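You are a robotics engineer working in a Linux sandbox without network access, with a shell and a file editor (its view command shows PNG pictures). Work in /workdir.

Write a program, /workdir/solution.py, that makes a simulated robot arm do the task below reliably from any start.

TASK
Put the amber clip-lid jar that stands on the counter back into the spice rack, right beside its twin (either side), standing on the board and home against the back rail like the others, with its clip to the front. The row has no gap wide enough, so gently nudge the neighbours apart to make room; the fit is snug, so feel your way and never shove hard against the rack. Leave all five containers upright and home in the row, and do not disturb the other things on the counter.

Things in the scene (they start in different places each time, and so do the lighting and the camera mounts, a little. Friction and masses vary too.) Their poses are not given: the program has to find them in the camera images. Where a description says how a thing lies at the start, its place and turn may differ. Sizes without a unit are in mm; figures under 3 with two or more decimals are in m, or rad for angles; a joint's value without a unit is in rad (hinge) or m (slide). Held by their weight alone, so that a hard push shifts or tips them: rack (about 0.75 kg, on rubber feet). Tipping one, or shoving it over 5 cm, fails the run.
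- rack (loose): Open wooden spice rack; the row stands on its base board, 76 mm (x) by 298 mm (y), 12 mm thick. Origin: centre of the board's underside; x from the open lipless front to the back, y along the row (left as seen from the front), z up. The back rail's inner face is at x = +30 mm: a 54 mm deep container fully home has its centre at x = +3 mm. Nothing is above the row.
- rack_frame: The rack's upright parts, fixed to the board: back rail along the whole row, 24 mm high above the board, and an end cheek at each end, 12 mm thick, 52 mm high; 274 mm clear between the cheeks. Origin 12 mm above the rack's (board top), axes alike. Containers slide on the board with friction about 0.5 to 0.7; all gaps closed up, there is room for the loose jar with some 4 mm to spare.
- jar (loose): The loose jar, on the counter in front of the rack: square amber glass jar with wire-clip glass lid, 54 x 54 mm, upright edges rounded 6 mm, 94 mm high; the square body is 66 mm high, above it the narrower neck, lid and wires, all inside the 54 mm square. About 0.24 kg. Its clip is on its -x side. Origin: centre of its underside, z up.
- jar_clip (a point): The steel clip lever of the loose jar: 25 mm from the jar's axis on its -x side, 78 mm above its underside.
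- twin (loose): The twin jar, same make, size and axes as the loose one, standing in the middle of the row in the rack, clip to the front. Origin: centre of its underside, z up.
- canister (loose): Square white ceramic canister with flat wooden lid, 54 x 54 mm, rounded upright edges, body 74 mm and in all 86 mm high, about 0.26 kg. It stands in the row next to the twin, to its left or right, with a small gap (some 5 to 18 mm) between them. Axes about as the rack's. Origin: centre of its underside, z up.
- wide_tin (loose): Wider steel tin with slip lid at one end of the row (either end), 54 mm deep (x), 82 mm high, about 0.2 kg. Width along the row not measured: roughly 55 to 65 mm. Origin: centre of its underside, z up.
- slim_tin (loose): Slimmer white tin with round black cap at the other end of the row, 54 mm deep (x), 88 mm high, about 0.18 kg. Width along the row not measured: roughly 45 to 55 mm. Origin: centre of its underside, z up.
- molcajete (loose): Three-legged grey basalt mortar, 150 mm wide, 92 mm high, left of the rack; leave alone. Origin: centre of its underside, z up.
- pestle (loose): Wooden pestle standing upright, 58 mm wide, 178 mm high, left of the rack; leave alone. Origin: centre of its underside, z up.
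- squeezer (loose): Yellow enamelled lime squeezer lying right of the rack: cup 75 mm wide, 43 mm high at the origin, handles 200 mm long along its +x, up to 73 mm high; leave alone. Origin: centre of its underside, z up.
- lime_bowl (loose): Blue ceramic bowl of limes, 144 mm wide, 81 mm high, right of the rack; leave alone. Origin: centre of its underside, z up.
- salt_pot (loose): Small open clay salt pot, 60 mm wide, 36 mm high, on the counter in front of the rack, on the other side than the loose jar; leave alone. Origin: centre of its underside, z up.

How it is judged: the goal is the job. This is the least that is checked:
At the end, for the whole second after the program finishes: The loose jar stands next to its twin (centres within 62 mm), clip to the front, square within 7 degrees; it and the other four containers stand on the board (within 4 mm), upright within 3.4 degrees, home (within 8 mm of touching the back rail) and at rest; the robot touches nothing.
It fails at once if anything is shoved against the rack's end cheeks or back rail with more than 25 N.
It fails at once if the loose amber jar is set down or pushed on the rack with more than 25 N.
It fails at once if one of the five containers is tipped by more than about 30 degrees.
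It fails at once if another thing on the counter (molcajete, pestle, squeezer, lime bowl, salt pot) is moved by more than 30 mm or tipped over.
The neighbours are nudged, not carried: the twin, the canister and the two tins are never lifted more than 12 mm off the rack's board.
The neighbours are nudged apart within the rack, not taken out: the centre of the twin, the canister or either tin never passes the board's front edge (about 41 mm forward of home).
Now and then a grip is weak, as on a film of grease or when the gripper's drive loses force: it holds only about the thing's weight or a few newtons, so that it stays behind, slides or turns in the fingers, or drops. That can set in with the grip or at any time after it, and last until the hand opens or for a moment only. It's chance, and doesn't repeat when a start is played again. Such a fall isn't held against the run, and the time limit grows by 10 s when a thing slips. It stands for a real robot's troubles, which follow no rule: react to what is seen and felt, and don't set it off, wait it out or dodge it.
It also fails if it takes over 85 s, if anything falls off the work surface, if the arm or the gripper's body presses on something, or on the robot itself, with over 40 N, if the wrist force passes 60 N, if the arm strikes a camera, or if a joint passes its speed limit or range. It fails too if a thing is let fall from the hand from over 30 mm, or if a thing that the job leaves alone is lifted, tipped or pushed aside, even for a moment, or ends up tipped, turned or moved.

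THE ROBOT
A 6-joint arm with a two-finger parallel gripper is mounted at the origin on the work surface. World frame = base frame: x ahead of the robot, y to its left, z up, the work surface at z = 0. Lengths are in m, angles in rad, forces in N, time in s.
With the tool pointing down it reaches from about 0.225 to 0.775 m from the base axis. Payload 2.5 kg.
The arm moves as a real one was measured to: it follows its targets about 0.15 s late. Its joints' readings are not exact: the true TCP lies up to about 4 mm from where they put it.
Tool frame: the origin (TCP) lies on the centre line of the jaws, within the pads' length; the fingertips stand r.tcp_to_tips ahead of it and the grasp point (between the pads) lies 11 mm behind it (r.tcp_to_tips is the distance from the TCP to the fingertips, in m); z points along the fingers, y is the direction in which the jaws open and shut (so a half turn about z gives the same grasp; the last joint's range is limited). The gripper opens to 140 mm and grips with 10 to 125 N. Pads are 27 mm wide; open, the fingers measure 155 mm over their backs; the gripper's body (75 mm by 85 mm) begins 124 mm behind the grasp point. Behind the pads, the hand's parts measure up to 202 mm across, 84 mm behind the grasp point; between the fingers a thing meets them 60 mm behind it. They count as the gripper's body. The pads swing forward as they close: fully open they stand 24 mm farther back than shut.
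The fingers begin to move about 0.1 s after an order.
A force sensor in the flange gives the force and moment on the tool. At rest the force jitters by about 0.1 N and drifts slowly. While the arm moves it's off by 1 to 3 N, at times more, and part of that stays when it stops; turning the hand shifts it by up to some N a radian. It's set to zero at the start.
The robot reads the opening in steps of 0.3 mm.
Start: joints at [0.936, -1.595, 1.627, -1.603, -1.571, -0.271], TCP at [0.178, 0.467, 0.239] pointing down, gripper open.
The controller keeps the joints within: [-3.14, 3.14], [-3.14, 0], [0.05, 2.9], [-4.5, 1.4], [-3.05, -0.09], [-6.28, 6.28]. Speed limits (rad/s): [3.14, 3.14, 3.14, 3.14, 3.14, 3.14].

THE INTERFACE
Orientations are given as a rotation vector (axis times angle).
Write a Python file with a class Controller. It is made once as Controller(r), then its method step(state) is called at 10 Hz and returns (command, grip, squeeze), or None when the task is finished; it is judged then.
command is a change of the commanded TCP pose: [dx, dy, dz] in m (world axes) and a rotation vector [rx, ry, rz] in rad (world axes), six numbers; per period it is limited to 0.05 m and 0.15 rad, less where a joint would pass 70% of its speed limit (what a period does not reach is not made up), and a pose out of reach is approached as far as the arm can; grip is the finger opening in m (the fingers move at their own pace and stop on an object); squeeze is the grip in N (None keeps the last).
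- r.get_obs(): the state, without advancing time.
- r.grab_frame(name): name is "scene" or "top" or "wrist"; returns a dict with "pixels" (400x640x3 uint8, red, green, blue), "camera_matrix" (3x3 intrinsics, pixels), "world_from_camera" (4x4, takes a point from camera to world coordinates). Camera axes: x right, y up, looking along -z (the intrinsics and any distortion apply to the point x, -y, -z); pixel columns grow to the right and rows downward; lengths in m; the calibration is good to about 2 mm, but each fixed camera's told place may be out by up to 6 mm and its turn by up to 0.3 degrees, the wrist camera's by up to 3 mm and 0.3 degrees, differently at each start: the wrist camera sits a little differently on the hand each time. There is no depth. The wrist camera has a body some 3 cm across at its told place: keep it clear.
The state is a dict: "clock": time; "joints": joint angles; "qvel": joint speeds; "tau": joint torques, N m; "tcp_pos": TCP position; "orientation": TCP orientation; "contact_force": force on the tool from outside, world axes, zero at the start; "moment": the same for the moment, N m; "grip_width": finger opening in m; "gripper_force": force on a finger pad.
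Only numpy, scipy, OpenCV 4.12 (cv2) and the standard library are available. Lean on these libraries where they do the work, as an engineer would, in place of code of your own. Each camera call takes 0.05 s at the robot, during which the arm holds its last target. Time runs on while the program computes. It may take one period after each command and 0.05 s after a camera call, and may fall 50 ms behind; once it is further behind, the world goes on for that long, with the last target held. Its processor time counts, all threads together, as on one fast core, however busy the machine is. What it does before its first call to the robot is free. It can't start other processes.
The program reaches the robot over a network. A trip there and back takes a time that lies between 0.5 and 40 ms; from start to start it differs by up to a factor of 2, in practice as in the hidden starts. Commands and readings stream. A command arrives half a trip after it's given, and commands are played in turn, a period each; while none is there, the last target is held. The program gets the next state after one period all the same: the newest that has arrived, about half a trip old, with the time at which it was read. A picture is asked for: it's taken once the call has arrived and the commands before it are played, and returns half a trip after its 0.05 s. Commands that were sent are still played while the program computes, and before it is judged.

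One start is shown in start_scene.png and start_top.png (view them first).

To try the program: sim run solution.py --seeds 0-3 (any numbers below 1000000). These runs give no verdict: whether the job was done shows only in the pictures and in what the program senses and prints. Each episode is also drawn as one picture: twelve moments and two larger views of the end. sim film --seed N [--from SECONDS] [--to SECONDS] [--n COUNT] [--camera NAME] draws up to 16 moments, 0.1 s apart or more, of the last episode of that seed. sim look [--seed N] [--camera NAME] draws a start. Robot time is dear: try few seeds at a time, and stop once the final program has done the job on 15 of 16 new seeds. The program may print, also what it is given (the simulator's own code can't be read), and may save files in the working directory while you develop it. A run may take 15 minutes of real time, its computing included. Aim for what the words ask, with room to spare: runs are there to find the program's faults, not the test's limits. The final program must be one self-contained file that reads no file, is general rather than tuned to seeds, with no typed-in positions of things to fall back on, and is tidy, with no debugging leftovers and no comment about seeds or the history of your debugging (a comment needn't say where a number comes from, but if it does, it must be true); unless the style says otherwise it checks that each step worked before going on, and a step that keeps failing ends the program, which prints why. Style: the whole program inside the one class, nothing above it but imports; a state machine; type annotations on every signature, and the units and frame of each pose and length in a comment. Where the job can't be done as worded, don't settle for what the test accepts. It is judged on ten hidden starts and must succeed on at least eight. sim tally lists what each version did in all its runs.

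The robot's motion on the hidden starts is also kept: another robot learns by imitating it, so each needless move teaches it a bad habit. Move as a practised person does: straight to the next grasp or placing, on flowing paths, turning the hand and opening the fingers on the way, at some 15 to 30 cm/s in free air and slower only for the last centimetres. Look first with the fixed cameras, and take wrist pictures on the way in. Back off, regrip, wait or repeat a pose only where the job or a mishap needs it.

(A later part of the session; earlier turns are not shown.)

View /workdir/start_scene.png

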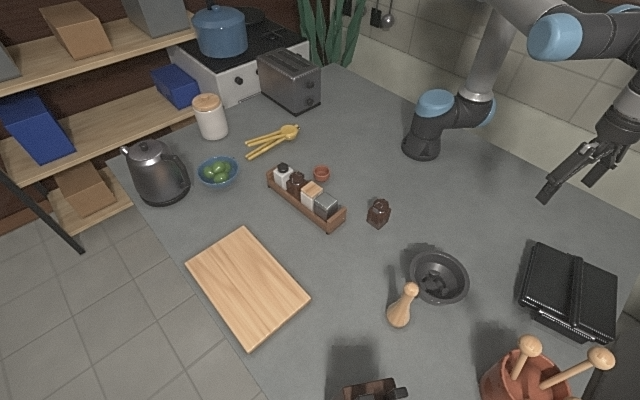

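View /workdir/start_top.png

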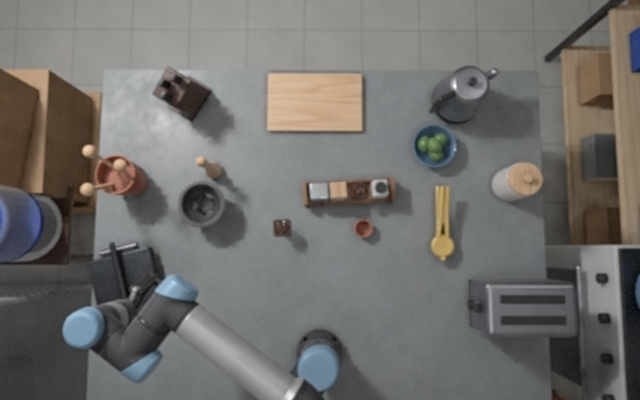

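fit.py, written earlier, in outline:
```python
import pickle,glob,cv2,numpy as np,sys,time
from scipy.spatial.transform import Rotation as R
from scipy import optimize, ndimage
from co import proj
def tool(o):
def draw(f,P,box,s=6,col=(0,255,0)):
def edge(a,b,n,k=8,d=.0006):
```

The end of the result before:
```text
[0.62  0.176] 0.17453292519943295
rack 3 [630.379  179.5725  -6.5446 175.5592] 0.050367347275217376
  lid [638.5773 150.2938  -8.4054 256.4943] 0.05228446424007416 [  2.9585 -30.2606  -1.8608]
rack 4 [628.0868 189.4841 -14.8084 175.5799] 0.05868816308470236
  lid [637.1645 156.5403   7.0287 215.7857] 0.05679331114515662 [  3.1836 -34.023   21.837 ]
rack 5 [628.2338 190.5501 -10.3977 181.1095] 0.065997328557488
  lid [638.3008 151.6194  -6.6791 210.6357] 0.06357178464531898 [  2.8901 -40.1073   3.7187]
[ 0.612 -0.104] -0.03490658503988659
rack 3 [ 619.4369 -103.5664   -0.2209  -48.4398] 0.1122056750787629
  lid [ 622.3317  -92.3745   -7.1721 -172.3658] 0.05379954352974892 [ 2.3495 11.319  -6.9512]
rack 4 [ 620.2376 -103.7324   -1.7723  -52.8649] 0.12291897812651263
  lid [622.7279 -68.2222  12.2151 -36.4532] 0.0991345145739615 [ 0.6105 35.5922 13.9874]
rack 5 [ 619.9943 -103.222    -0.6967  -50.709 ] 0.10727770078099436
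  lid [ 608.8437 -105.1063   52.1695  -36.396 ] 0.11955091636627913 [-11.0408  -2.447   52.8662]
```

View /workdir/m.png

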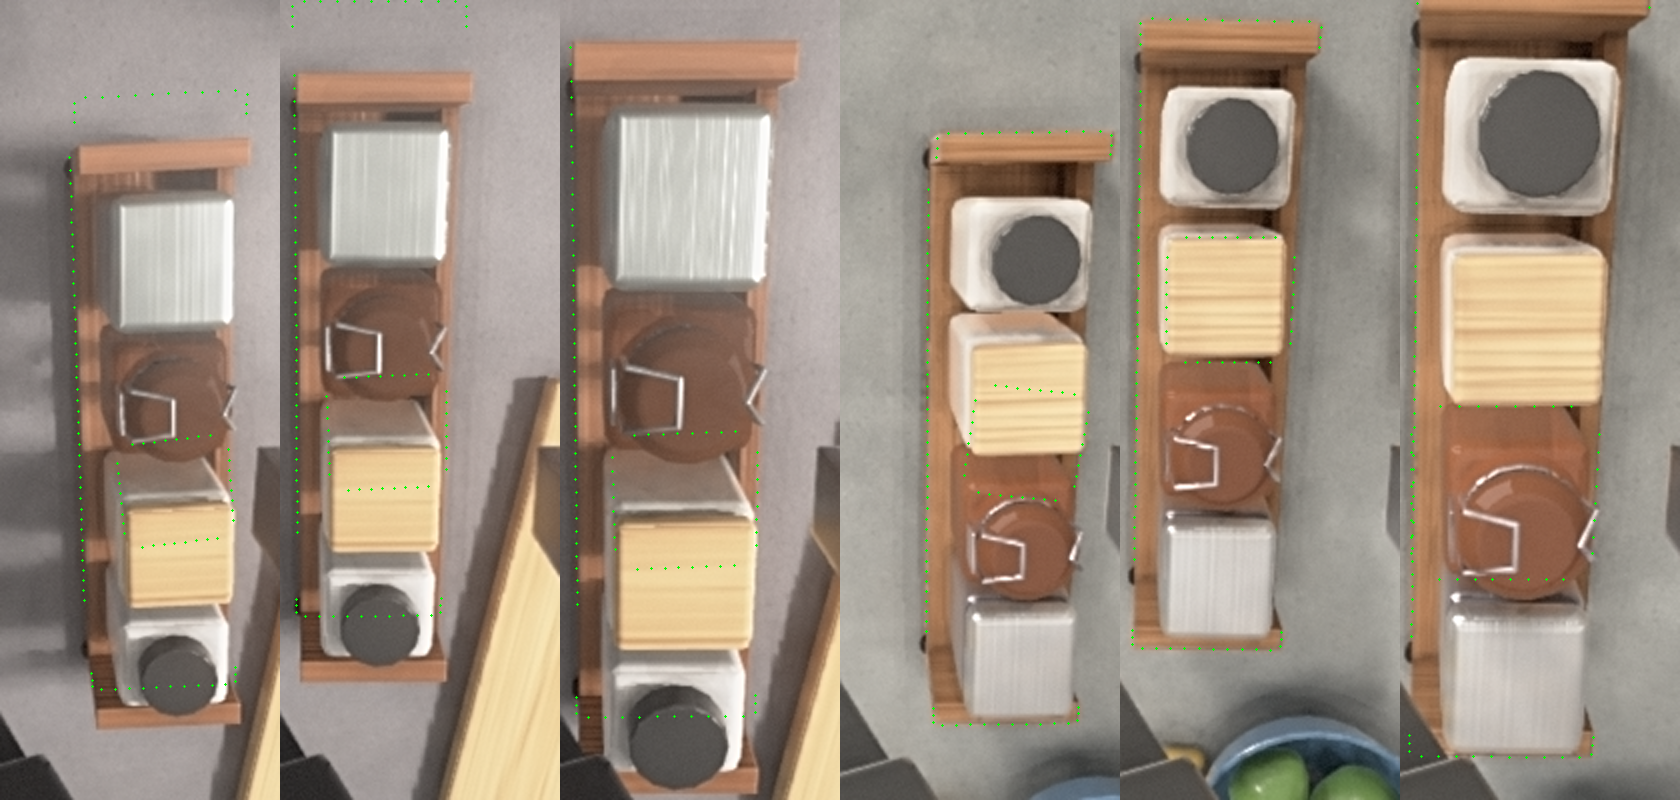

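```bash
cd /workdir; cat > solution.py <<'E'
import enum
import itertools
from collections import Counter
from typing import Any, Callable, Generator, Sequence

import cv2
import numpy as np
from scipy import ndimage, optimize
from scipy.spatial.transform import Rotation


class Controller:
    """Slides the twin and the canister apart, then slots the loose jar in between them.

    Lengths are in m, angles in rad, forces in N and times in s. A pose is [x, y, z, yaw], in the
    world frame unless a comment names another. The rack frame has x to the back rail, y along the
    row and its origin under the board; a container's frame has its origin under its centre. The
    hand always points down, and its pose is the TCP with the yaw of the direction its jaws close in.
    """

    class State(enum.Enum):
        SURVEY = enum.auto()
        REACH_ROW = enum.auto()
        NUDGE = enum.auto()
        PICK = enum.auto()
        CARRY = enum.auto()
        INSERT = enum.auto()
        SET_DOWN = enum.auto()
        WITHDRAW = enum.auto()
        DONE = enum.auto()

    class Failure(Exception):
        """The job cannot go on; the message says why."""

    Frame = dict[str, np.ndarray]
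    Steps = Generator[None, None, Any]  # yields once per control period

    PERIOD = 0.1  # s
    TRIES = 4  # attempts at any one step

    # Things: m, rack frame.
    WIDTH = 0.054  # of the jars and the canister
    BOARD = 0.012  # z of the board's top
    HOME = 0.003  # x of a container that touches the back rail
    CHEEK = 0.137  # |y| of the cheeks' inner faces
    TIN_WIDTHS = (0.043, 0.066)  # bounds on either tin's width
    SPARE = 0.004  # play beside the jar once the row is closed up

    # Hand: m.
    PINCH_HEIGHT = 0.036  # fingertips above a held container's underside, so clear of the rail
    STRADDLE = 0.072  # opening that passes either side of a container
    OVER_ROW = 0.135  # world z of the TCP at which the fingertips clear every container

    # Forces: N.
    NUDGE_SQUEEZE = 20.0
    CARRY_SQUEEZE = 40.0

    def __init__(self, r: Any) -> None:
        self.r = r
        self.obs = r.get_obs()
        turn = Rotation.from_rotvec(self.obs["orientation"]).as_matrix()
        self.pose = np.r_[self.obs["tcp_pos"], np.arctan2(turn[1, 1], turn[0, 1])]  # commanded
        self.plan = np.zeros((0, 4))  # pose changes still to send, one row per period
        self.opening = float(self.obs["grip_width"])  # m
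        self.squeeze = self.NUDGE_SQUEEZE
        self.mount_error = np.zeros(3)  # m, camera frame: true minus told place of the wrist camera
        self.rack = np.zeros(4)  # pose
        self.jar = np.zeros(4)  # pose
        self.pot = np.zeros(4)  # pose of the salt pot
        self.row: dict[str, np.ndarray] = {}  # poses of the twin and the canister, rack frame
        self.to_nudge: list[str] = []
        self.held = np.zeros(4)  # pose of the gripped jar, hand frame
        self.failures: Counter[str] = Counter()
        self.machine = self._run()

    # ------------------------------------------------------------------ state machine

    def step(self, state: dict[str, Any]) -> tuple[np.ndarray, float, float] | None:
        self.obs = state
        try:
            next(self.machine)
        except StopIteration:
            return None
        except self.Failure as why:
            print(f"Stopped: {why}")
            return None
        change = self.plan[0] if len(self.plan) else np.zeros(4)
        self.plan = self.plan[1:]
        self.pose = self.pose + change
        return np.r_[change[:3], 0.0, 0.0, change[3]], self.opening, self.squeeze

#STATES#

    # ------------------------------------------------------------------ geometry

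    @staticmethod
    def _place(points: np.ndarray, pose: np.ndarray) -> np.ndarray:
        """Points (n, 3; m) of a thing's frame in the frame of its pose (4) or poses (k, 4)."""
        x, y, z, yaw = np.moveaxis(pose[..., None], -2, 0)
        cos, sin = np.cos(yaw), np.sin(yaw)
        px, py, pz = points[:, :3].T
        return np.stack([x + cos * px - sin * py, y + sin * px + cos * py, z + pz], axis=-1)

    @classmethod
    def _compose(cls, base: np.ndarray, local: Sequence[float]) -> np.ndarray:
        """The world pose of a pose given in the frame of base."""
        return np.r_[cls._place(np.array([local]), base)[0], base[3] + local[3]]

    @staticmethod
    def _relative(base: np.ndarray, pose: np.ndarray) -> np.ndarray:
        """A world pose in the frame of base."""
        offset = Rotation.from_euler("z", -base[3]).apply(pose[:3] - base[:3])
        return np.r_[offset, (pose[3] - base[3] + np.pi) % (2 * np.pi) - np.pi]

    def _tip_reach(self, opening: float) -> float:
        """How far (m) the fingertips stand ahead of the TCP at an opening (m): they swing on an arc."""
        return self.r.tcp_to_tips - 0.1 * (1 - np.sqrt(1 - (opening / 0.2 - 0.05) ** 2))

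    # ------------------------------------------------------------------ vision

    @staticmethod
    def _sample(frame: Frame, image: np.ndarray, points: np.ndarray) -> np.ndarray:
        """An image's values where world points (k, n, 3; m) appear in the frame."""
        camera = frame["world_from_camera"]
        matrix = camera[:3, :3] * [1, -1, -1] @ frame["camera_matrix"].T
        rays = (points - camera[:3, 3]) @ matrix
        pixels = (rays[..., :2] / rays[..., 2:]).astype(np.float32)
        return cv2.remap(image, pixels, None, cv2.INTER_LINEAR, borderMode=cv2.BORDER_REPLICATE)

    @staticmethod
    def _edge(start: Sequence[float], end: Sequence[float], outward: Sequence[float],
              reach: float, count: int = 8) -> np.ndarray:
        """Rows [x, y, z, weight] that compare the two sides of an edge, reach (m) away from it."""
        line, side = np.linspace(start, end, count), np.multiply(outward, reach)
        return np.r_[np.c_[line - side, np.ones(count)], np.c_[line + side, -np.ones(count)]]

    @classmethod
    def _rack_model(cls, reach: float) -> np.ndarray:
        """The board's front edge and the outline of the cheeks' tops (m, rack frame)."""
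        edges = [cls._edge((-0.038, -0.13, 0.012), (-0.038, 0.13, 0.012), (-1, 0, 0), reach, 24)]
        for end in (-1, 1):
            edges.append(cls._edge((-0.033, end * 0.149, 0.064), (0.033, end * 0.149, 0.064),
                                   (0, end, 0), reach, 10))
            edges.append(cls._edge((0.038, end * 0.140, 0.064), (0.038, end * 0.146, 0.064),
                                   (1, 0, 0), reach, 3))
        return np.vstack(edges)

    @classmethod
    def _lid_model(cls, reach: float) -> np.ndarray:
        """The outline of the canister's lid (m, canister frame)."""
        side = cls._edge((0.0255, -0.018, 0.085), (0.0255, 0.018, 0.085), (1, 0, 0), reach)
        return np.vstack([np.c_[cls._place(side, np.array([0, 0, 0, quarter * np.pi / 2])), side[:, 3]]
                          for quarter in range(4)])

    @classmethod
    def _wire_model(cls, reach: float) -> np.ndarray:
        """The clip's bail and the hinge on a jar's lid, as lines against their flanks (m, jar frame)."""
        bail = [(-0.020, -0.011, 0.089), (-0.003, -0.0083, 0.092),
                (-0.003, 0.0083, 0.092), (-0.020, 0.011, 0.089)]
        hinge = [(0.0245, -0.008, 0.085), (0.0192, 0.0, 0.092), (0.0245, 0.008, 0.085)]
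        edges = []
        for wire, count in ((bail, 6), (hinge, 3)):
            for start, end in itertools.pairwise(np.array(wire)):
                across = np.cross(end - start, (0, 0, 1))
                half = (0.001 + reach / 2) * across / np.linalg.norm(across)
                edges += [cls._edge(start + s * half, end + s * half, s * half, 1.0, count) for s in (-1, 1)]
        return np.vstack(edges)

    @staticmethod
    def _warmth(frame: Frame) -> np.ndarray:
        """High on the rack's wood and on amber glass, in light or shade."""
        colour = frame["pixels"].astype(np.float32) + 8
        return np.log(colour[..., 0] / colour[..., 1])

    @staticmethod
    def _yellowness(frame: Frame) -> np.ndarray:
        """High on the canister's pale wooden lid."""
        colour = frame["pixels"].astype(np.float32)
        return (colour[..., 1] - colour[..., 2]) / 255

    @staticmethod
    def _steeliness(frame: Frame) -> np.ndarray:
        """High on thin steel wire in front of amber glass."""
        blue = np.log(frame["pixels"][..., 2].astype(np.float32) + 20)
        return cv2.morphologyEx(blue, cv2.MORPH_TOPHAT, np.ones((9, 9), np.uint8))

    def _fit(self, frame: Frame, image: np.ndarray, model: Callable[[float], np.ndarray],
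             guess: np.ndarray, span: Sequence[float], pitch: float) -> tuple[np.ndarray, float]:
        """The pose within +-span of guess where a model shows best, and its mean contrast there.

        A grid with the given pitch (m) is searched first, and its best pose is then refined.
        """
        span = np.array(span)
        metres_per_pixel = (abs(frame["world_from_camera"][2, 3] - guess[2] - 0.08)
                            / frame["camera_matrix"][0, 0])
        unit = np.array([1, 1, 2, 1 / np.abs(model(0.0)[:, :2]).max()])  # like shifts of the model

        def scorer(reach: float) -> Callable[[np.ndarray], np.ndarray]:
            points = model(reach)
            smooth = cv2.GaussianBlur(image, (0, 0), max(0.7, 0.6 * reach / metres_per_pixel))
            weights = 2 * points[:, 3] / len(points)
            return lambda poses: self._sample(frame, smooth, self._place(points, poses)) @ weights

        counts = np.floor(span / (pitch * unit)).astype(int)
        axes = [np.arange(-n, n + 1) * pitch * u for n, u in zip(counts, unit)]
        grid = guess + np.stack(np.meshgrid(*axes), axis=-1).reshape(-1, 4)
        pose = grid[np.argmax(scorer(pitch)(grid))]
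        free = np.diag(unit)[span > 0]
        for reach in (pitch * 0.6, 0.0008):
            score = scorer(reach)
            found = optimize.minimize(
                lambda shift: -score((pose + shift @ free)[None])[0], np.zeros(len(free)),
                method="Nelder-Mead",
                options={"initial_simplex": np.eye(len(free) + 1, len(free), -1) * reach,
                         "xatol": 5e-5, "fatol": 1.0, "maxfev": 150})
            pose = pose + found.x @ free
        return pose, -found.fun

    def _look(self) -> Frame:
        """A wrist picture, its camera pose corrected for the mount's error."""
        frame = dict(self.r.grab_frame("wrist"))
        camera = frame["world_from_camera"].copy()
        camera[:3, 3] += camera[:3, :3] @ self.mount_error
        return {**frame, "world_from_camera": camera}

    def _calibrate(self, frames: list[Frame], hand_from_camera: np.ndarray, opening: float) -> None:
        """Find the wrist camera's mount error from the fingertips, pictured at one opening (m)."""
        z = -self._tip_reach(opening)  # m, hand frame, like the outline
        outline = []
        for side in (-1, 1):
            inner, outer = side * opening / 2, side * (opening / 2 + 0.0075)
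            outline += [np.linspace((inner, 0.0135, z), (outer, 0.0135, z), 8),
                        np.linspace((inner, 0.011, z), (inner, -0.011, z), 8),
                        np.linspace((outer, 0.0135, z + 0.003), (outer, 0.0135, z + 0.03), 8)]
        points = np.vstack(outline)
        edges = np.mean([np.sqrt(ndimage.gaussian_gradient_magnitude(
            np.log(f["pixels"][..., 1].astype(np.float32) + 10), 0.7)) for f in frames], axis=0)
        view = {**frames[0], "world_from_camera": hand_from_camera}
        axis = np.arange(-0.0045, 0.0046, 0.0006)
        shifts = np.array(list(itertools.product(axis, repeat=3)))
        best = shifts[np.argmax(self._sample(view, edges, points + shifts[:, None]).mean(axis=1))]
        shifts = best + shifts / 7
        best = shifts[np.argmax(self._sample(view, edges, points + shifts[:, None]).mean(axis=1))]
        self.mount_error = -hand_from_camera[:3, :3].T @ best

    def _read_top_view(self) -> bool:
        """Roughly place the rack, the jar and the salt pot from the overhead camera."""
        frame = self.r.grab_frame("top")
        cell = 0.004  # m; the map covers the counter ahead of the arm, at half a jar's height
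        x, y = np.meshgrid(np.arange(0.2, 0.84, cell), np.arange(-0.5, 0.5, cell), indexing="ij")
        ground = np.stack([x, y, np.full_like(x, 0.05)], axis=-1)
        warmth = self._warmth(frame)
        warm = self._sample(frame, warmth, ground)
        warm = np.clip(warm - np.median(warm), 0, None)
        green = self._sample(frame, frame["pixels"][..., 1].astype(np.float32), ground)

        u, v = np.mgrid[-25:26, -45:46] * cell
        matches = []
        for yaw in np.radians(np.arange(-30, 31, 3)):
            depth, along = u * np.cos(yaw) + v * np.sin(yaw), abs(v * np.cos(yaw) - u * np.sin(yaw))
            tins = (depth > -0.024) & (along > 0.066) & (along < 0.128)
            wood = ((abs(depth) < 0.038) & (along < 0.149) & ~tins).astype(np.float32)
            match = cv2.matchTemplate(np.minimum(warm, 0.2), wood, cv2.TM_CCOEFF_NORMED)
            _, score, _, (col, line) = cv2.minMaxLoc(match)
            matches.append((score, x[line + 25, 0], y[0, col + 45], 0.0, yaw))
        score, *guess = max(matches)
        self.rack, _ = self._fit(frame, warmth, self._rack_model, np.array(guess),
                                 (0.012, 0.03, 0, 0.06), 0.005)

        # The jar and the pot are the two small warm spots before the rack; the pot is the redder.
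        local = (ground - self.rack[:3]) @ Rotation.from_euler("z", self.rack[3]).as_matrix()
        front = (local[..., 0] < 0.03) & (abs(local[..., 1]) < 0.33)
        front &= (local[..., 0] < -0.048) | (abs(local[..., 1]) > 0.159)
        dark = np.clip(1 - green / np.median(green), 0, None)
        spots = -ndimage.gaussian_laplace(warm * dark * front, 0.02 / cell)
        peaks = np.argwhere(spots == ndimage.maximum_filter(spots, 15))
        peaks = peaks[np.argsort(-spots[tuple(peaks.T)])]
        redness = ndimage.uniform_filter(warm, 11)
        jar, pot = sorted(map(tuple, peaks[:2]), key=lambda peak: redness[peak])
        self.jar = np.array([x[jar], y[jar], 0.0, self.rack[3]])
        self.pot = np.array([x[pot], y[pot], 0.0, 0.0])
        self.dbg = (score, [round(float(spots[tuple(p)])*1e4,1) for p in peaks[:4]], redness[jar], redness[pot])
        return score > 0.5 and redness[jar] > 0.06
E
cat > t2.py <<'E'
from fit import *
from solution import Controller
class Rb:
    tcp_to_tips=.008
    def get_obs(s): return D[0]['frames'][0]['obs']
    def grab_frame(s,n): return s.f
Controller._run=lambda s:None
r=Rb();c=Controller(r)
if __name__=='__main__':
  f=pickle.load(open(sorted(glob.glob('data/p0*'))[0],'rb'))['top'];o=[]
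  for i in range(1,31):
    f['pixels']=cv2.imread(f'pics/look_{i}.png')[...,::-1].copy();r.f=f;t=time.process_time();ok=c._read_top_view()
    print(i,ok,c.rack,c._relative(c.rack,c.jar)[:2],c._relative(c.rack,c.pot)[:2],np.round(c.dbg[0],2),c.dbg[1],np.round(c.dbg[2:],2),round(time.process_time()-t,3))
    im=draw(f,c._place(c._rack_model(0),c.rack),(170,110,290,160),1)
    for p,col in((c.jar,(0,255,255)),(c.pot,(255,0,0))): cv2.circle(im,tuple((proj(f,p[:3]+[0,0,.05])-[170,110]).astype(int).tolist()),13,col,1)
    o.append(im)
  cv2.imwrite('m.png',np.vstack([np.hstack(o[i:i+5]) for i in range(0,30,5)]))
E
OMP_NUM_THREADS=1 python3 t2.py
```

View /workdir/m.png

```text
1 True [0.6244 0.1552 0.     0.191 ] [-0.1318 -0.153 ] [-0.2312  0.0496] 0.79 [72.0, 25.7, 1.1, 1.0] [0.19 0.4 ] 0.125
2 True [ 0.5758 -0.1078  0.     -0.1977] [-0.0838  0.2768] [-0.1653 -0.0904] 0.88 [72.4, 35.0, 10.3, 6.8] [0.23 0.43] 0.104
3 True [ 0.6737 -0.1857  0.     -0.0076] [-0.187   0.1723] [-0.1295 -0.0313] 0.77 [71.3, 39.1, 8.0, 4.1] [0.22 0.39] 0.094
4 True [ 0.5627 -0.117   0.     -0.1853] [-0.0483  0.1995] [-0.1075 -0.0924] 0.86 [83.8, 36.4, 6.4, 3.4] [0.22 0.43] 0.123
5 True [ 0.5712  0.0853  0.     -0.0909] [-0.0838 -0.3061] [-0.1259  0.0676] 0.84 [78.6, 37.7, 3.4, 2.6] [0.21 0.44] 0.104
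6 True [ 0.6127 -0.1011  0.     -0.0663] [-0.1668  0.2065] [-0.2193 -0.0897] 0.86 [37.3, 25.1, 7.1, 4.3] [0.22 0.36] 0.094
7 True [ 0.6573  0.0819  0.     -0.1471] [-0.074  -0.2191] [-0.1952  0.0258] 0.7 [69.3, 33.3, 17.3, 2.0] [0.21 0.43] 0.086
8 True [0.5966 0.1194 0.     0.0871] [-0.1291 -0.0001] [-0.2283 -0.2163] 0.87 [68.2, 36.1, 4.4, 1.9] [0.23 0.42] 0.092
9 True [0.5377 0.0534 0.     0.1313] [-0.1008 -0.1091] [-0.1065  0.1539] 0.79 [70.7, 34.0, 1.1, 0.6] [0.21 0.39] 0.091
10 True [ 0.5594  0.0236  0.     -0.1779] [-0.0841 -0.2301] [-0.1067  0.0544] 0.79 [50.9, 30.3, 5.0, 1.0] [0.18 0.34] 0.115
11 True [ 0.6125 -0.0817  0.     -0.1953] [-0.1082  0.0496] [-0.151  -0.1464] 0.83 [84.5, 45.2, 1.3, 0.7] [0.25 0.42] 0.107
12 True [ 0.6459  0.1053  0.     -0.1466] [-0.1676  0.1357] [-0.1906 -0.2559] 0.7 [78.1, 45.4, 23.5, 4.8] [0.25 0.41] 0.111
13 True [ 0.6243 -0.0638  0.     -0.0913] [-0.1485  0.1268] [-0.1643 -0.1397] 0.89 [49.4, 20.3, 9.3, 3.3] [0.14 0.31] 0.122
14 True [ 0.6485 -0.0546  0.      0.1344] [-0.1057  0.1179] [-0.1921 -0.044 ] 0.8 [82.8, 37.2, 7.0, 3.2] [0.21 0.42] 0.106
15 True [ 0.5836  0.0631  0.     -0.1981] [ 0.0145 -0.2328] [-0.1277  0.0283] 0.86 [42.9, 14.6, 11.0, 1.4] [0.1  0.35] 0.112
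16 True [ 0.5033 -0.1192  0.     -0.0439] [-0.0729  0.2162] [-0.1144 -0.1139] 0.85 [76.0, 43.2, 6.9, 2.7] [0.26 0.42] 0.102
17 True [ 0.5903 -0.1171  0.     -0.0818] [-0.1375 -0.1627] [-0.1659  0.1842] 0.87 [42.8, 26.2, 10.1, 5.2] [0.19 0.32] 0.106
18 True [ 0.5935  0.1298  0.     -0.19  ] [-0.0067 -0.2271] [-0.0954  0.0858] 0.72 [79.8, 42.3, 20.6, 4.5] [0.25 0.47] 0.076
19 True [ 0.6267  0.1606  0.     -0.1915] [-0.1896  0.0604] [-0.1391 -0.2843] 0.81 [52.6, 21.0, 16.0, 2.7] [0.17 0.38] 0.099
20 True [ 0.5427  0.0058  0.     -0.0072] [-0.0771 -0.2183] [-0.1313  0.0813] 0.89 [74.3, 30.6, 0.6, 0.6] [0.2  0.42] 0.101
21 True [ 0.5019 -0.0692  0.     -0.1548] [-0.1638  0.259 ] [-0.0997 -0.0994] 0.85 [55.0, 20.2, 0.8, 0.7] [0.14 0.37] 0.108
22 True [ 0.6251 -0.1887  0.      0.0536] [-0.0654  0.2205] [-0.1751 -0.0339] 0.83 [46.2, 22.7, 9.6, 1.9] [0.22 0.37] 0.106
23 True [ 0.599   0.0688  0.     -0.1824] [-0.113  -0.1762] [-0.1046  0.0654] 0.76 [62.7, 42.5, 5.7, 3.3] [0.23 0.39] 0.116
24 True [ 0.6355 -0.1066  0.     -0.037 ] [-0.1292  0.1499] [-0.2424 -0.0344] 0.79 [58.3, 21.2, 5.8, 3.1] [0.16 0.38] 0.112
25 True [ 0.6707 -0.1515  0.     -0.0333] [-0.1127 -0.0643] [-0.2277  0.264 ] 0.67 [41.0, 16.9, 5.2, 3.3] [0.13 0.28] 0.103
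26 True [ 0.5556 -0.0654  0.      0.0627] [-0.0981 -0.0365] [-0.1043  0.1843] 0.79 [53.3, 27.4, 4.0, 1.5] [0.19 0.33] 0.1
27 True [ 0.5453 -0.0454  0.     -0.0998] [-0.1145  0.1668] [-0.1415 -0.1254] 0.82 [50.2, 29.4, 0.9, 0.9] [0.23 0.37] 0.103
28 True [ 0.547   0.0525  0.     -0.2036] [ 0.0165 -0.2136] [-0.097  -0.0001] 0.79 [57.5, 26.1, 6.8, 2.9] [0.22 0.43] 0.108
29 True [ 0.5582  0.0176  0.     -0.0906] [-0.1204 -0.1571] [-0.136   0.0584] 0.87 [83.8, 42.3, 1.0, 1.0] [0.23 0.45] 0.111
30 True [ 0.5241 -0.0262  0.      0.0485] [-0.1268 -0.1358] [-0.1104  0.1197] 0.83 [53.5, 35.8, 0.7, 0.7] [0.23 0.35] 0.12
```

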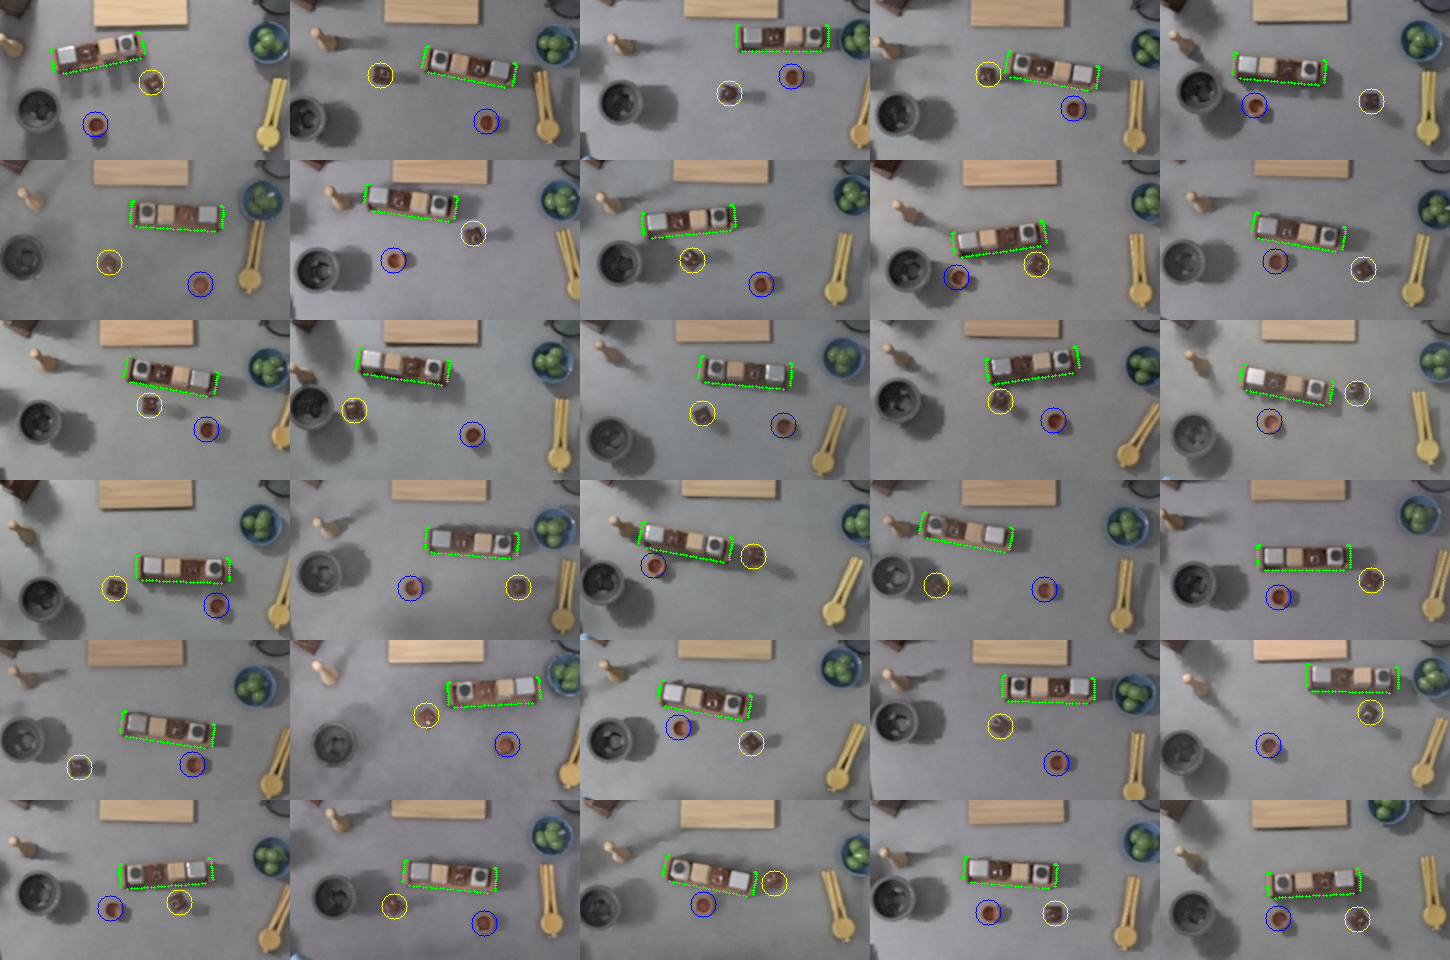

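```bash
cd /workdir; python3 - <<'E'
s=open('solution.py').read()
old=s[s.index("        front = (local[..., 0] < 0.03)"):s.index("        peaks = np.argwhere")]
new='''        off_rack = (abs(local[..., 0]) > 0.048) | (abs(local[..., 1]) > 0.159)
        amber = warm * np.clip(1 - green / np.median(green), 0, None) * off_rack
        xx, xy, yy = (ndimage.gaussian_filter(amber, 0.02 / cell, order) for order in ((2, 0), (1, 1), (0, 2)))
        spots = -(xx + yy) / 2 - np.hypot((xx - yy) / 2, xy)  # curved every way, unlike a handle
        spots *= (local[..., 0] < 0.06) & (abs(local[..., 1]) < 0.38)
'''
open('solution.py','w').write(s.replace(old,new))
E
OMP_NUM_THREADS=1 python3 t2.py | cut -c1-3,40-
cat > t3.py <<'E'
from t2 import *
o=[];o2=[]
for d in D:
    F=d['frames'];r.f=d['top'];c._read_top_view();print(c.rack,c.jar)
    H=np.eye(4);ob=F[4]['obs'];T=tool(ob);T[:3,:3]=T[:3,:3]@np.array([[0,1,0],[1,0,0],[0,0,-1]]);H=np.linalg.inv(T)@F[4]['world_from_camera']
    t=time.process_time();c._calibrate(F[1:4],H,.085);print(c.mount_error,time.process_time()-t)
    g=c.rack.copy()
    for k in(3,4,5):
        r.f=F[k];f=c._look();t=time.process_time()
        p,s=c._fit(f,c._warmth(f),c._rack_model,g,(.02,.025,.004,.05),.004);t1=time.process_time()
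        q,s2=c._fit(f,c._yellowness(f),c._lid_model,c._compose(p,(.003,0,.012,0)),(.004,.07,0,.05),.003);t2=time.process_time()
        ql=c._relative(p,q)
        w,s3=c._fit(f,c._steeliness(f),c._wire_model,c._compose(p,(.003,0,.012,0)),(.004,.07,0,.05),.0015);t3=time.process_time()
        print(k,p*1e3,round(s,3),ql*1e3,round(s2,3),c._relative(p,w)*1e3,round(s3,3),np.round([t1-t,t2-t1,t3-t2],3))
        o.append(draw(f,np.r_[c._place(c._rack_model(0),p),c._place(c._lid_model(0),q),c._place(c._wire_model(-.002+1e-6),w)],(310,0,140,400),2))
    for k in(1,2,7,8):
        r.f=F[k];f=c._look();t=time.process_time()
        w,s3=c._fit(f,c._steeliness(f),c._wire_model,c.jar,(.015,.015,0,np.pi),.002);print('jar',k,w*1e3,s3,time.process_time()-t)
        u=proj(f,w[:3]+[0,0,.09]).astype(int).clip(40,[600,360])
        o2.append(draw(f,c._place(c._wire_model(-.002+1e-6),w),(u[0]-40,u[1]-40,80,80),5))
cv2.imwrite('m.png',np.hstack(o));cv2.imwrite('w.png',np.vstack([np.hstack(o2[:4]),np.hstack(o2[4:])]))
E
OMP_NUM_THREADS=1 python3 t3.py
```

View /workdir/m.png

View /workdir/w.png

```text
1 T0.1358 -0.1522] [-0.2304  0.0535] 0.79 [35.7, 11.8, 4.3, 0.6] [0.19 0.39] 0.141
2 T] [-0.0846  0.2807] [-0.1653 -0.0904] 0.88 [34.8, 16.1, 3.8, 3.0] [0.22 0.43] 0.1
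3 T] [-0.187   0.1723] [-0.1295 -0.0313] 0.77 [34.6, 18.6, 3.7, 1.0] [0.22 0.39] 0.102
4 T] [-0.0483  0.1995] [-0.1075 -0.0924] 0.86 [40.8, 16.6, 2.7, 0.9] [0.22 0.43] 0.117
5 T] [-0.0841 -0.3022] [-0.1259  0.0676] 0.84 [37.6, 18.1, 4.7, 1.2] [0.21 0.44] 0.107
6 T] [-0.1668  0.2065] [-0.219  -0.0936] 0.86 [17.9, 11.8, 2.5, 1.7] [0.22 0.35] 0.112
7 T] [-0.074  -0.2191] [-0.1952  0.0258] 0.7 [33.6, 15.6, 6.5, 0.7] [0.21 0.43] 0.104
8 T0.1251 -0.0005] [-0.2283 -0.2163] 0.87 [33.2, 16.0, 3.9, 1.4] [0.22 0.42] 0.105
9 T0.1048 -0.1086] [-0.1065  0.1539] 0.79 [34.9, 15.0, 0.9, 0.2] [0.21 0.39] 0.1
10 9] [-0.0841 -0.2301] [-0.1067  0.0544] 0.79 [24.9, 14.4, 4.9, 0.4] [0.18 0.34] 0.106
11 3] [-0.1082  0.0496] [-0.151  -0.1464] 0.83 [41.3, 20.7, 1.6, 1.3] [0.25 0.42] 0.113
12 6] [-0.167   0.1317] [-0.1906 -0.2559] 0.7 [38.2, 21.7, 9.0, 2.0] [0.24 0.41] 0.104
13 3] [-0.1485  0.1268] [-0.1643 -0.1397] 0.89 [24.5, 9.8, 4.1, 0.9] [0.14 0.31] 0.105
14 4] [-0.1057  0.1179] [-0.1921 -0.044 ] 0.8 [40.1, 17.9, 3.1, 0.7] [0.21 0.42] 0.118
15 1] [ 0.0224 -0.2313] [-0.1277  0.0283] 0.86 [21.2, 7.4, 3.9, 0.5] [0.12 0.35] 0.111
16 9] [-0.0731  0.2202] [-0.1144 -0.1139] 0.85 [36.5, 20.9, 4.1, 0.8] [0.25 0.42] 0.09
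17 8] [-0.1375 -0.1627] [-0.1659  0.1842] 0.87 [20.6, 12.9, 3.1, 2.2] [0.19 0.32] 0.095
18  ] [-0.006  -0.2311] [-0.0954  0.0858] 0.72 [39.1, 19.7, 7.7, 1.9] [0.25 0.47] 0.1
19 5] [-0.1857  0.0612] [-0.1391 -0.2843] 0.81 [25.4, 10.0, 5.9, 1.0] [0.16 0.38] 0.102
20 2] [-0.0771 -0.2183] [-0.1313  0.0813] 0.89 [36.1, 14.1, 0.3, 0.2] [0.2  0.42] 0.093
21 8] [-0.1638  0.259 ] [-0.0997 -0.0994] 0.85 [27.3, 9.3, 5.5, 0.8] [0.14 0.37] 0.101
22 6] [-0.0654  0.2205] [-0.1751 -0.0339] 0.83 [22.7, 10.6, 4.1, 0.5] [0.22 0.37] 0.101
23 4] [-0.113  -0.1762] [-0.1046  0.0654] 0.76 [30.4, 19.8, 6.0, 1.2] [0.23 0.39] 0.095
24  ] [-0.1292  0.1499] [-0.2424 -0.0344] 0.79 [28.3, 9.5, 2.6, 0.7] [0.16 0.38] 0.091
25 3] [-0.1167 -0.0645] [-0.2277  0.264 ] 0.67 [20.1, 7.6, 2.4, 0.9] [0.13 0.28] 0.095
26 7] [-0.0981 -0.0365] [-0.1043  0.1843] 0.79 [26.4, 12.5, 3.7, 1.2] [0.19 0.33] 0.09
27 8] [-0.1145  0.1668] [-0.1415 -0.1254] 0.82 [24.4, 13.2, 2.5, 0.5] [0.23 0.37] 0.091
28 6] [ 0.029  -0.2151] [-0.097  -0.0001] 0.79 [28.5, 13.0, 3.0, 1.4] [0.26 0.43] 0.095
29 6] [-0.1204 -0.1571] [-0.136   0.0584] 0.87 [40.4, 19.5, 4.8, 1.2] [0.23 0.45] 0.092
30 5] [-0.1268 -0.1358] [-0.1104  0.1197] 0.83 [26.1, 16.3, 3.8, 0.6] [0.23 0.35] 0.086
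[0.624  0.1725 0.     0.1795] [0.52   0.     0.     0.1795]
[ 0.0027  0.0014 -0.0012] 0.13227484499999997
3 [633.2357 159.8735  -1.2058 169.9822] 0.064 [  1.624  -33.8252  12.      -4.4462] 0.04 [  4.0843   6.6524  12.     -73.3881] 0.062 [0.051 0.028 0.048]
4 [633.8515 159.5719  -1.5638 173.1364] 0.071 [  2.6013 -34.1873  12.      -0.27  ] 0.043 [  3.1296   5.5169  12.     -24.3554] 0.072 [0.05  0.029 0.041]
5 [633.5471 159.7348  -2.101  172.9749] 0.08 [  1.6444 -33.6575  12.      12.3906] 0.046 [  6.8072   7.5466  12.     -46.8082] 0.103 [0.049 0.03  0.048]
jar 1 [513.8133  13.5286   0.      10.7519] 0.02488036676853274 0.6322145470000002
jar 2 [ 532.4988   14.5914    0.     1555.0858] 0.04916152055375278 0.2737152690000002
jar 7 [517.5486  -9.8914   0.      45.4566] 0.20229715061335202 0.26716265900000025
jar 8 [ 505.4393  -15.8369    0.     1851.2004] 0.3186274416608891 0.3019647000000001
[ 0.6169 -0.1037  0.     -0.0447] [ 0.46    0.112   0.     -0.0447]
[-0.0002  0.0008 -0.0031] 0.10805042099999973
3 [ 619.2607 -103.2878    0.2503  -48.2573] 0.07 [-0.636  36.9699 12.      9.8743] 0.036 [  0.254  -34.364   12.      32.9851] 0.465 [0.052 0.031 0.044]
4 [ 619.8524 -103.6889   -1.3142  -54.3069] 0.079 [ 0.7249 35.9205 12.     18.803 ] 0.035 [  0.3008 -34.8376  12.      26.756 ] 0.556 [0.051 0.034 0.048]
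5 [ 619.5513 -101.4702    1.23    -51.0989] 0.063 [ 0.5371 34.2623 12.     21.7752] 0.036 [  0.3108 -35.2348  12.      37.0759] 0.523 [0.053 0.04  0.049]
jar 1 [454.0201 114.6962   0.     905.1007] 0.37682537839282304 0.2962012170000001
jar 2 [453.8634 114.1211   0.     908.5629] 0.40326791688373 0.2758893389999999
jar 7 [453.698  114.9118   0.     909.2344] 0.4282798569377822 0.5178805199999994
jar 8 [453.6212 115.2321   0.     905.3373] 0.4164151069126092 0.3490149210000002
```

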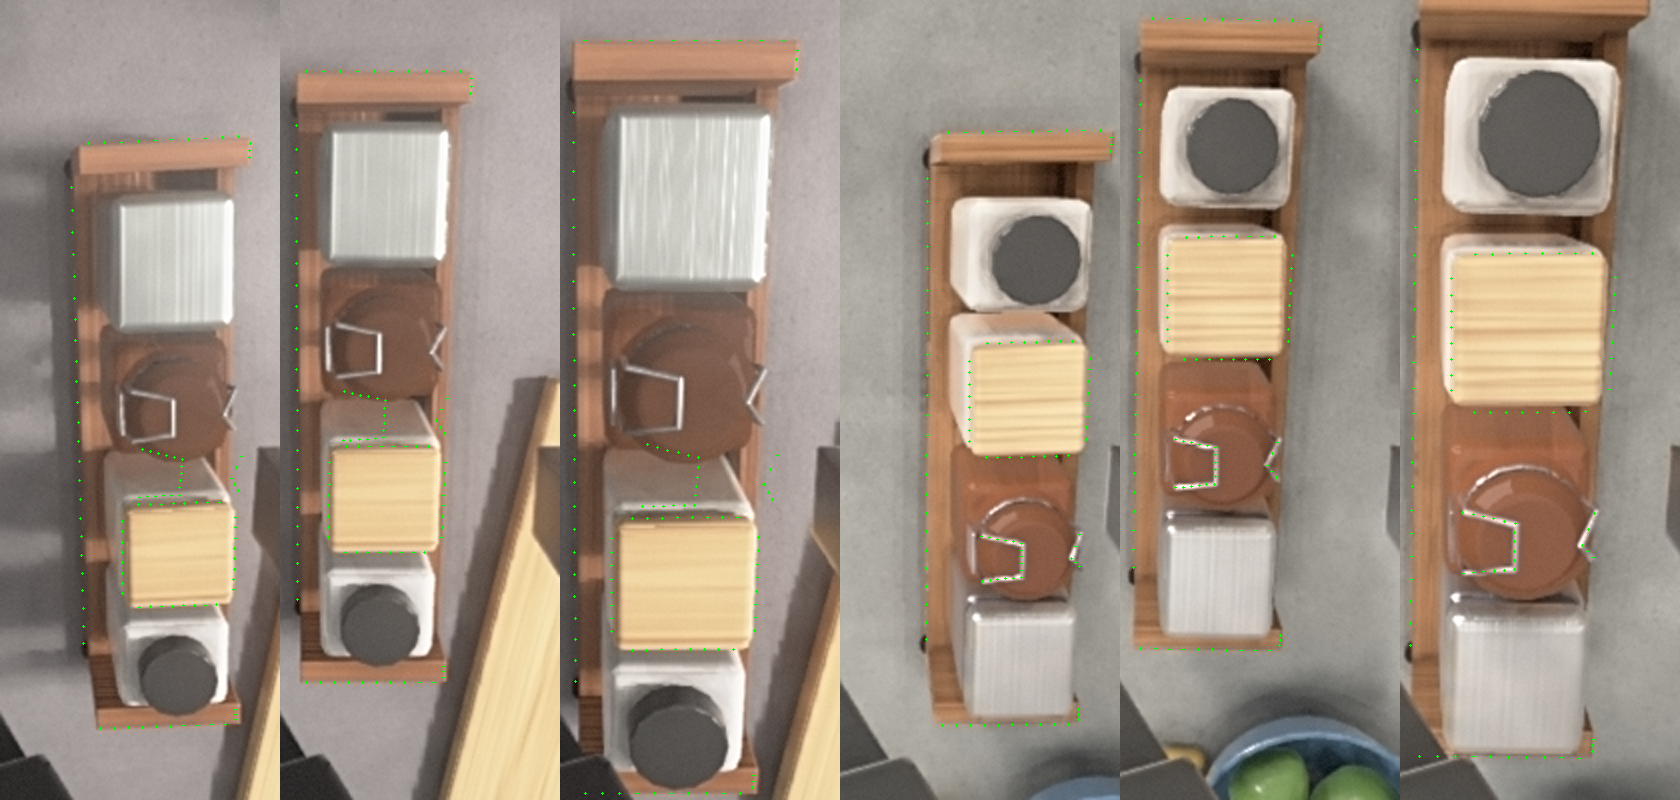

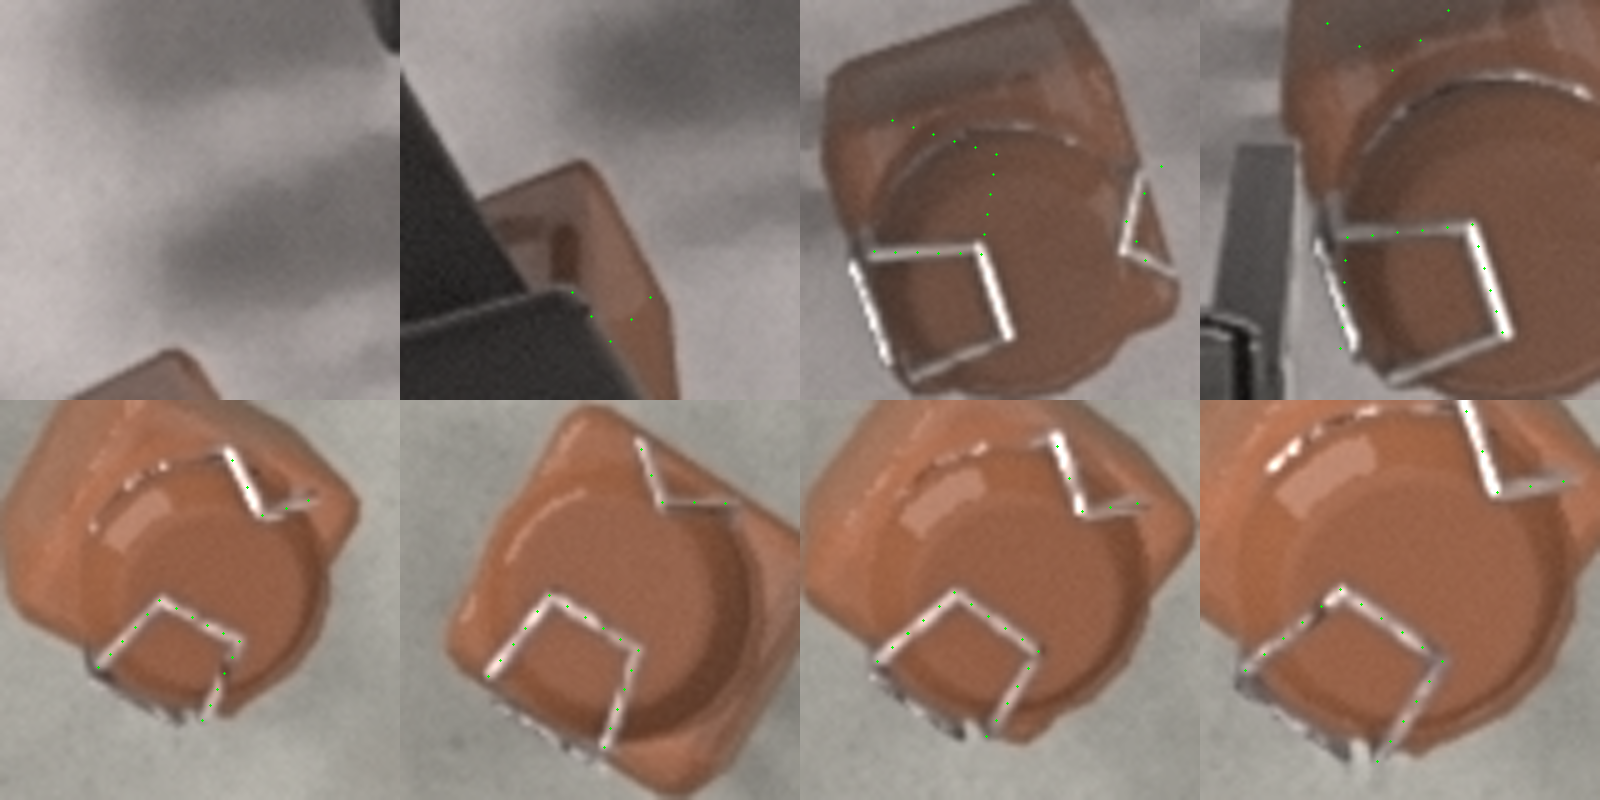

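```bash
cd /workdir; cat > t4.py <<'E'
from t2 import *
o=[]
for d,rk in zip(D,([.6336,.1597,-.0015,.173],[.6197,-.1035,-.001,-.052])):
    F=d['frames'];rk=np.array(rk)
    ob=F[4]['obs'];T=tool(ob);T[:3,:3]=T[:3,:3]@np.array([[0,1,0],[1,0,0],[0,0,-1]]);H=np.linalg.inv(T)@F[4]['world_from_camera'];c._calibrate(F[1:4],H,.085)
    for k in(4,5,6):
        r.f=F[k];f=c._look()
        Y,X=np.meshgrid(np.arange(.08,-.08,-.0002),np.arange(-.035,.04,.0002),indexing='ij')
        P=c._place(np.c_[X.ravel(),Y.ravel(),X.ravel()*0+.1],rk).reshape(*X.shape,3)
        im=c._sample(f,f['pixels'][...,::-1].copy(),P)[:,25:325].copy()
        for x in(-.024,.003):im[::6,int((x+.03)/.0002)]=(0,255,0)
        im[::50,:10]=(0,255,0);o.append(im)
        for yy in(.035,-.035): print(c._fit(f,c._steeliness(f),c._wire_model,c._compose(rk,(.0,yy,.012,0)),(.008,.012,0,.2),.0015))
cv2.imwrite('m.png',np.hstack(o))
E
python3 t4.py
```

View /workdir/m.png

```text
(array([0.6282, 0.1937, 0.0105, 0.1842]), np.float64(0.5009670703827093))
(array([0.6457, 0.1146, 0.0105, 0.0978]), np.float64(0.05525697523262351))
(array([0.6281, 0.1939, 0.0105, 0.1828]), np.float64(0.4633232840763715))
(array([0.6451, 0.1159, 0.0105, 0.1239]), np.float64(0.07687169749018115))
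(array([0.6276, 0.1938, 0.0105, 0.1725]), np.float64(0.48993388179223984))
(array([0.6417, 0.115 , 0.0105, 0.1982]), np.float64(0.065549486803017))
(array([ 0.6206, -0.0729,  0.011 , -0.1709]), np.float64(0.03384438321033182))
(array([ 0.6182, -0.1384,  0.011 , -0.0261]), np.float64(0.5563839823977711))
(array([ 0.619 , -0.0772,  0.011 , -0.1461]), np.float64(0.033374141275999136))
(array([ 0.6183, -0.1377,  0.011 , -0.0171]), np.float64(0.5348858441284392))
(array([ 0.6288, -0.0763,  0.011 , -0.1231]), np.float64(0.0876051912952486))
(array([ 0.6182, -0.1381,  0.011 , -0.0374]), np.float64(0.39788864725657425))
```

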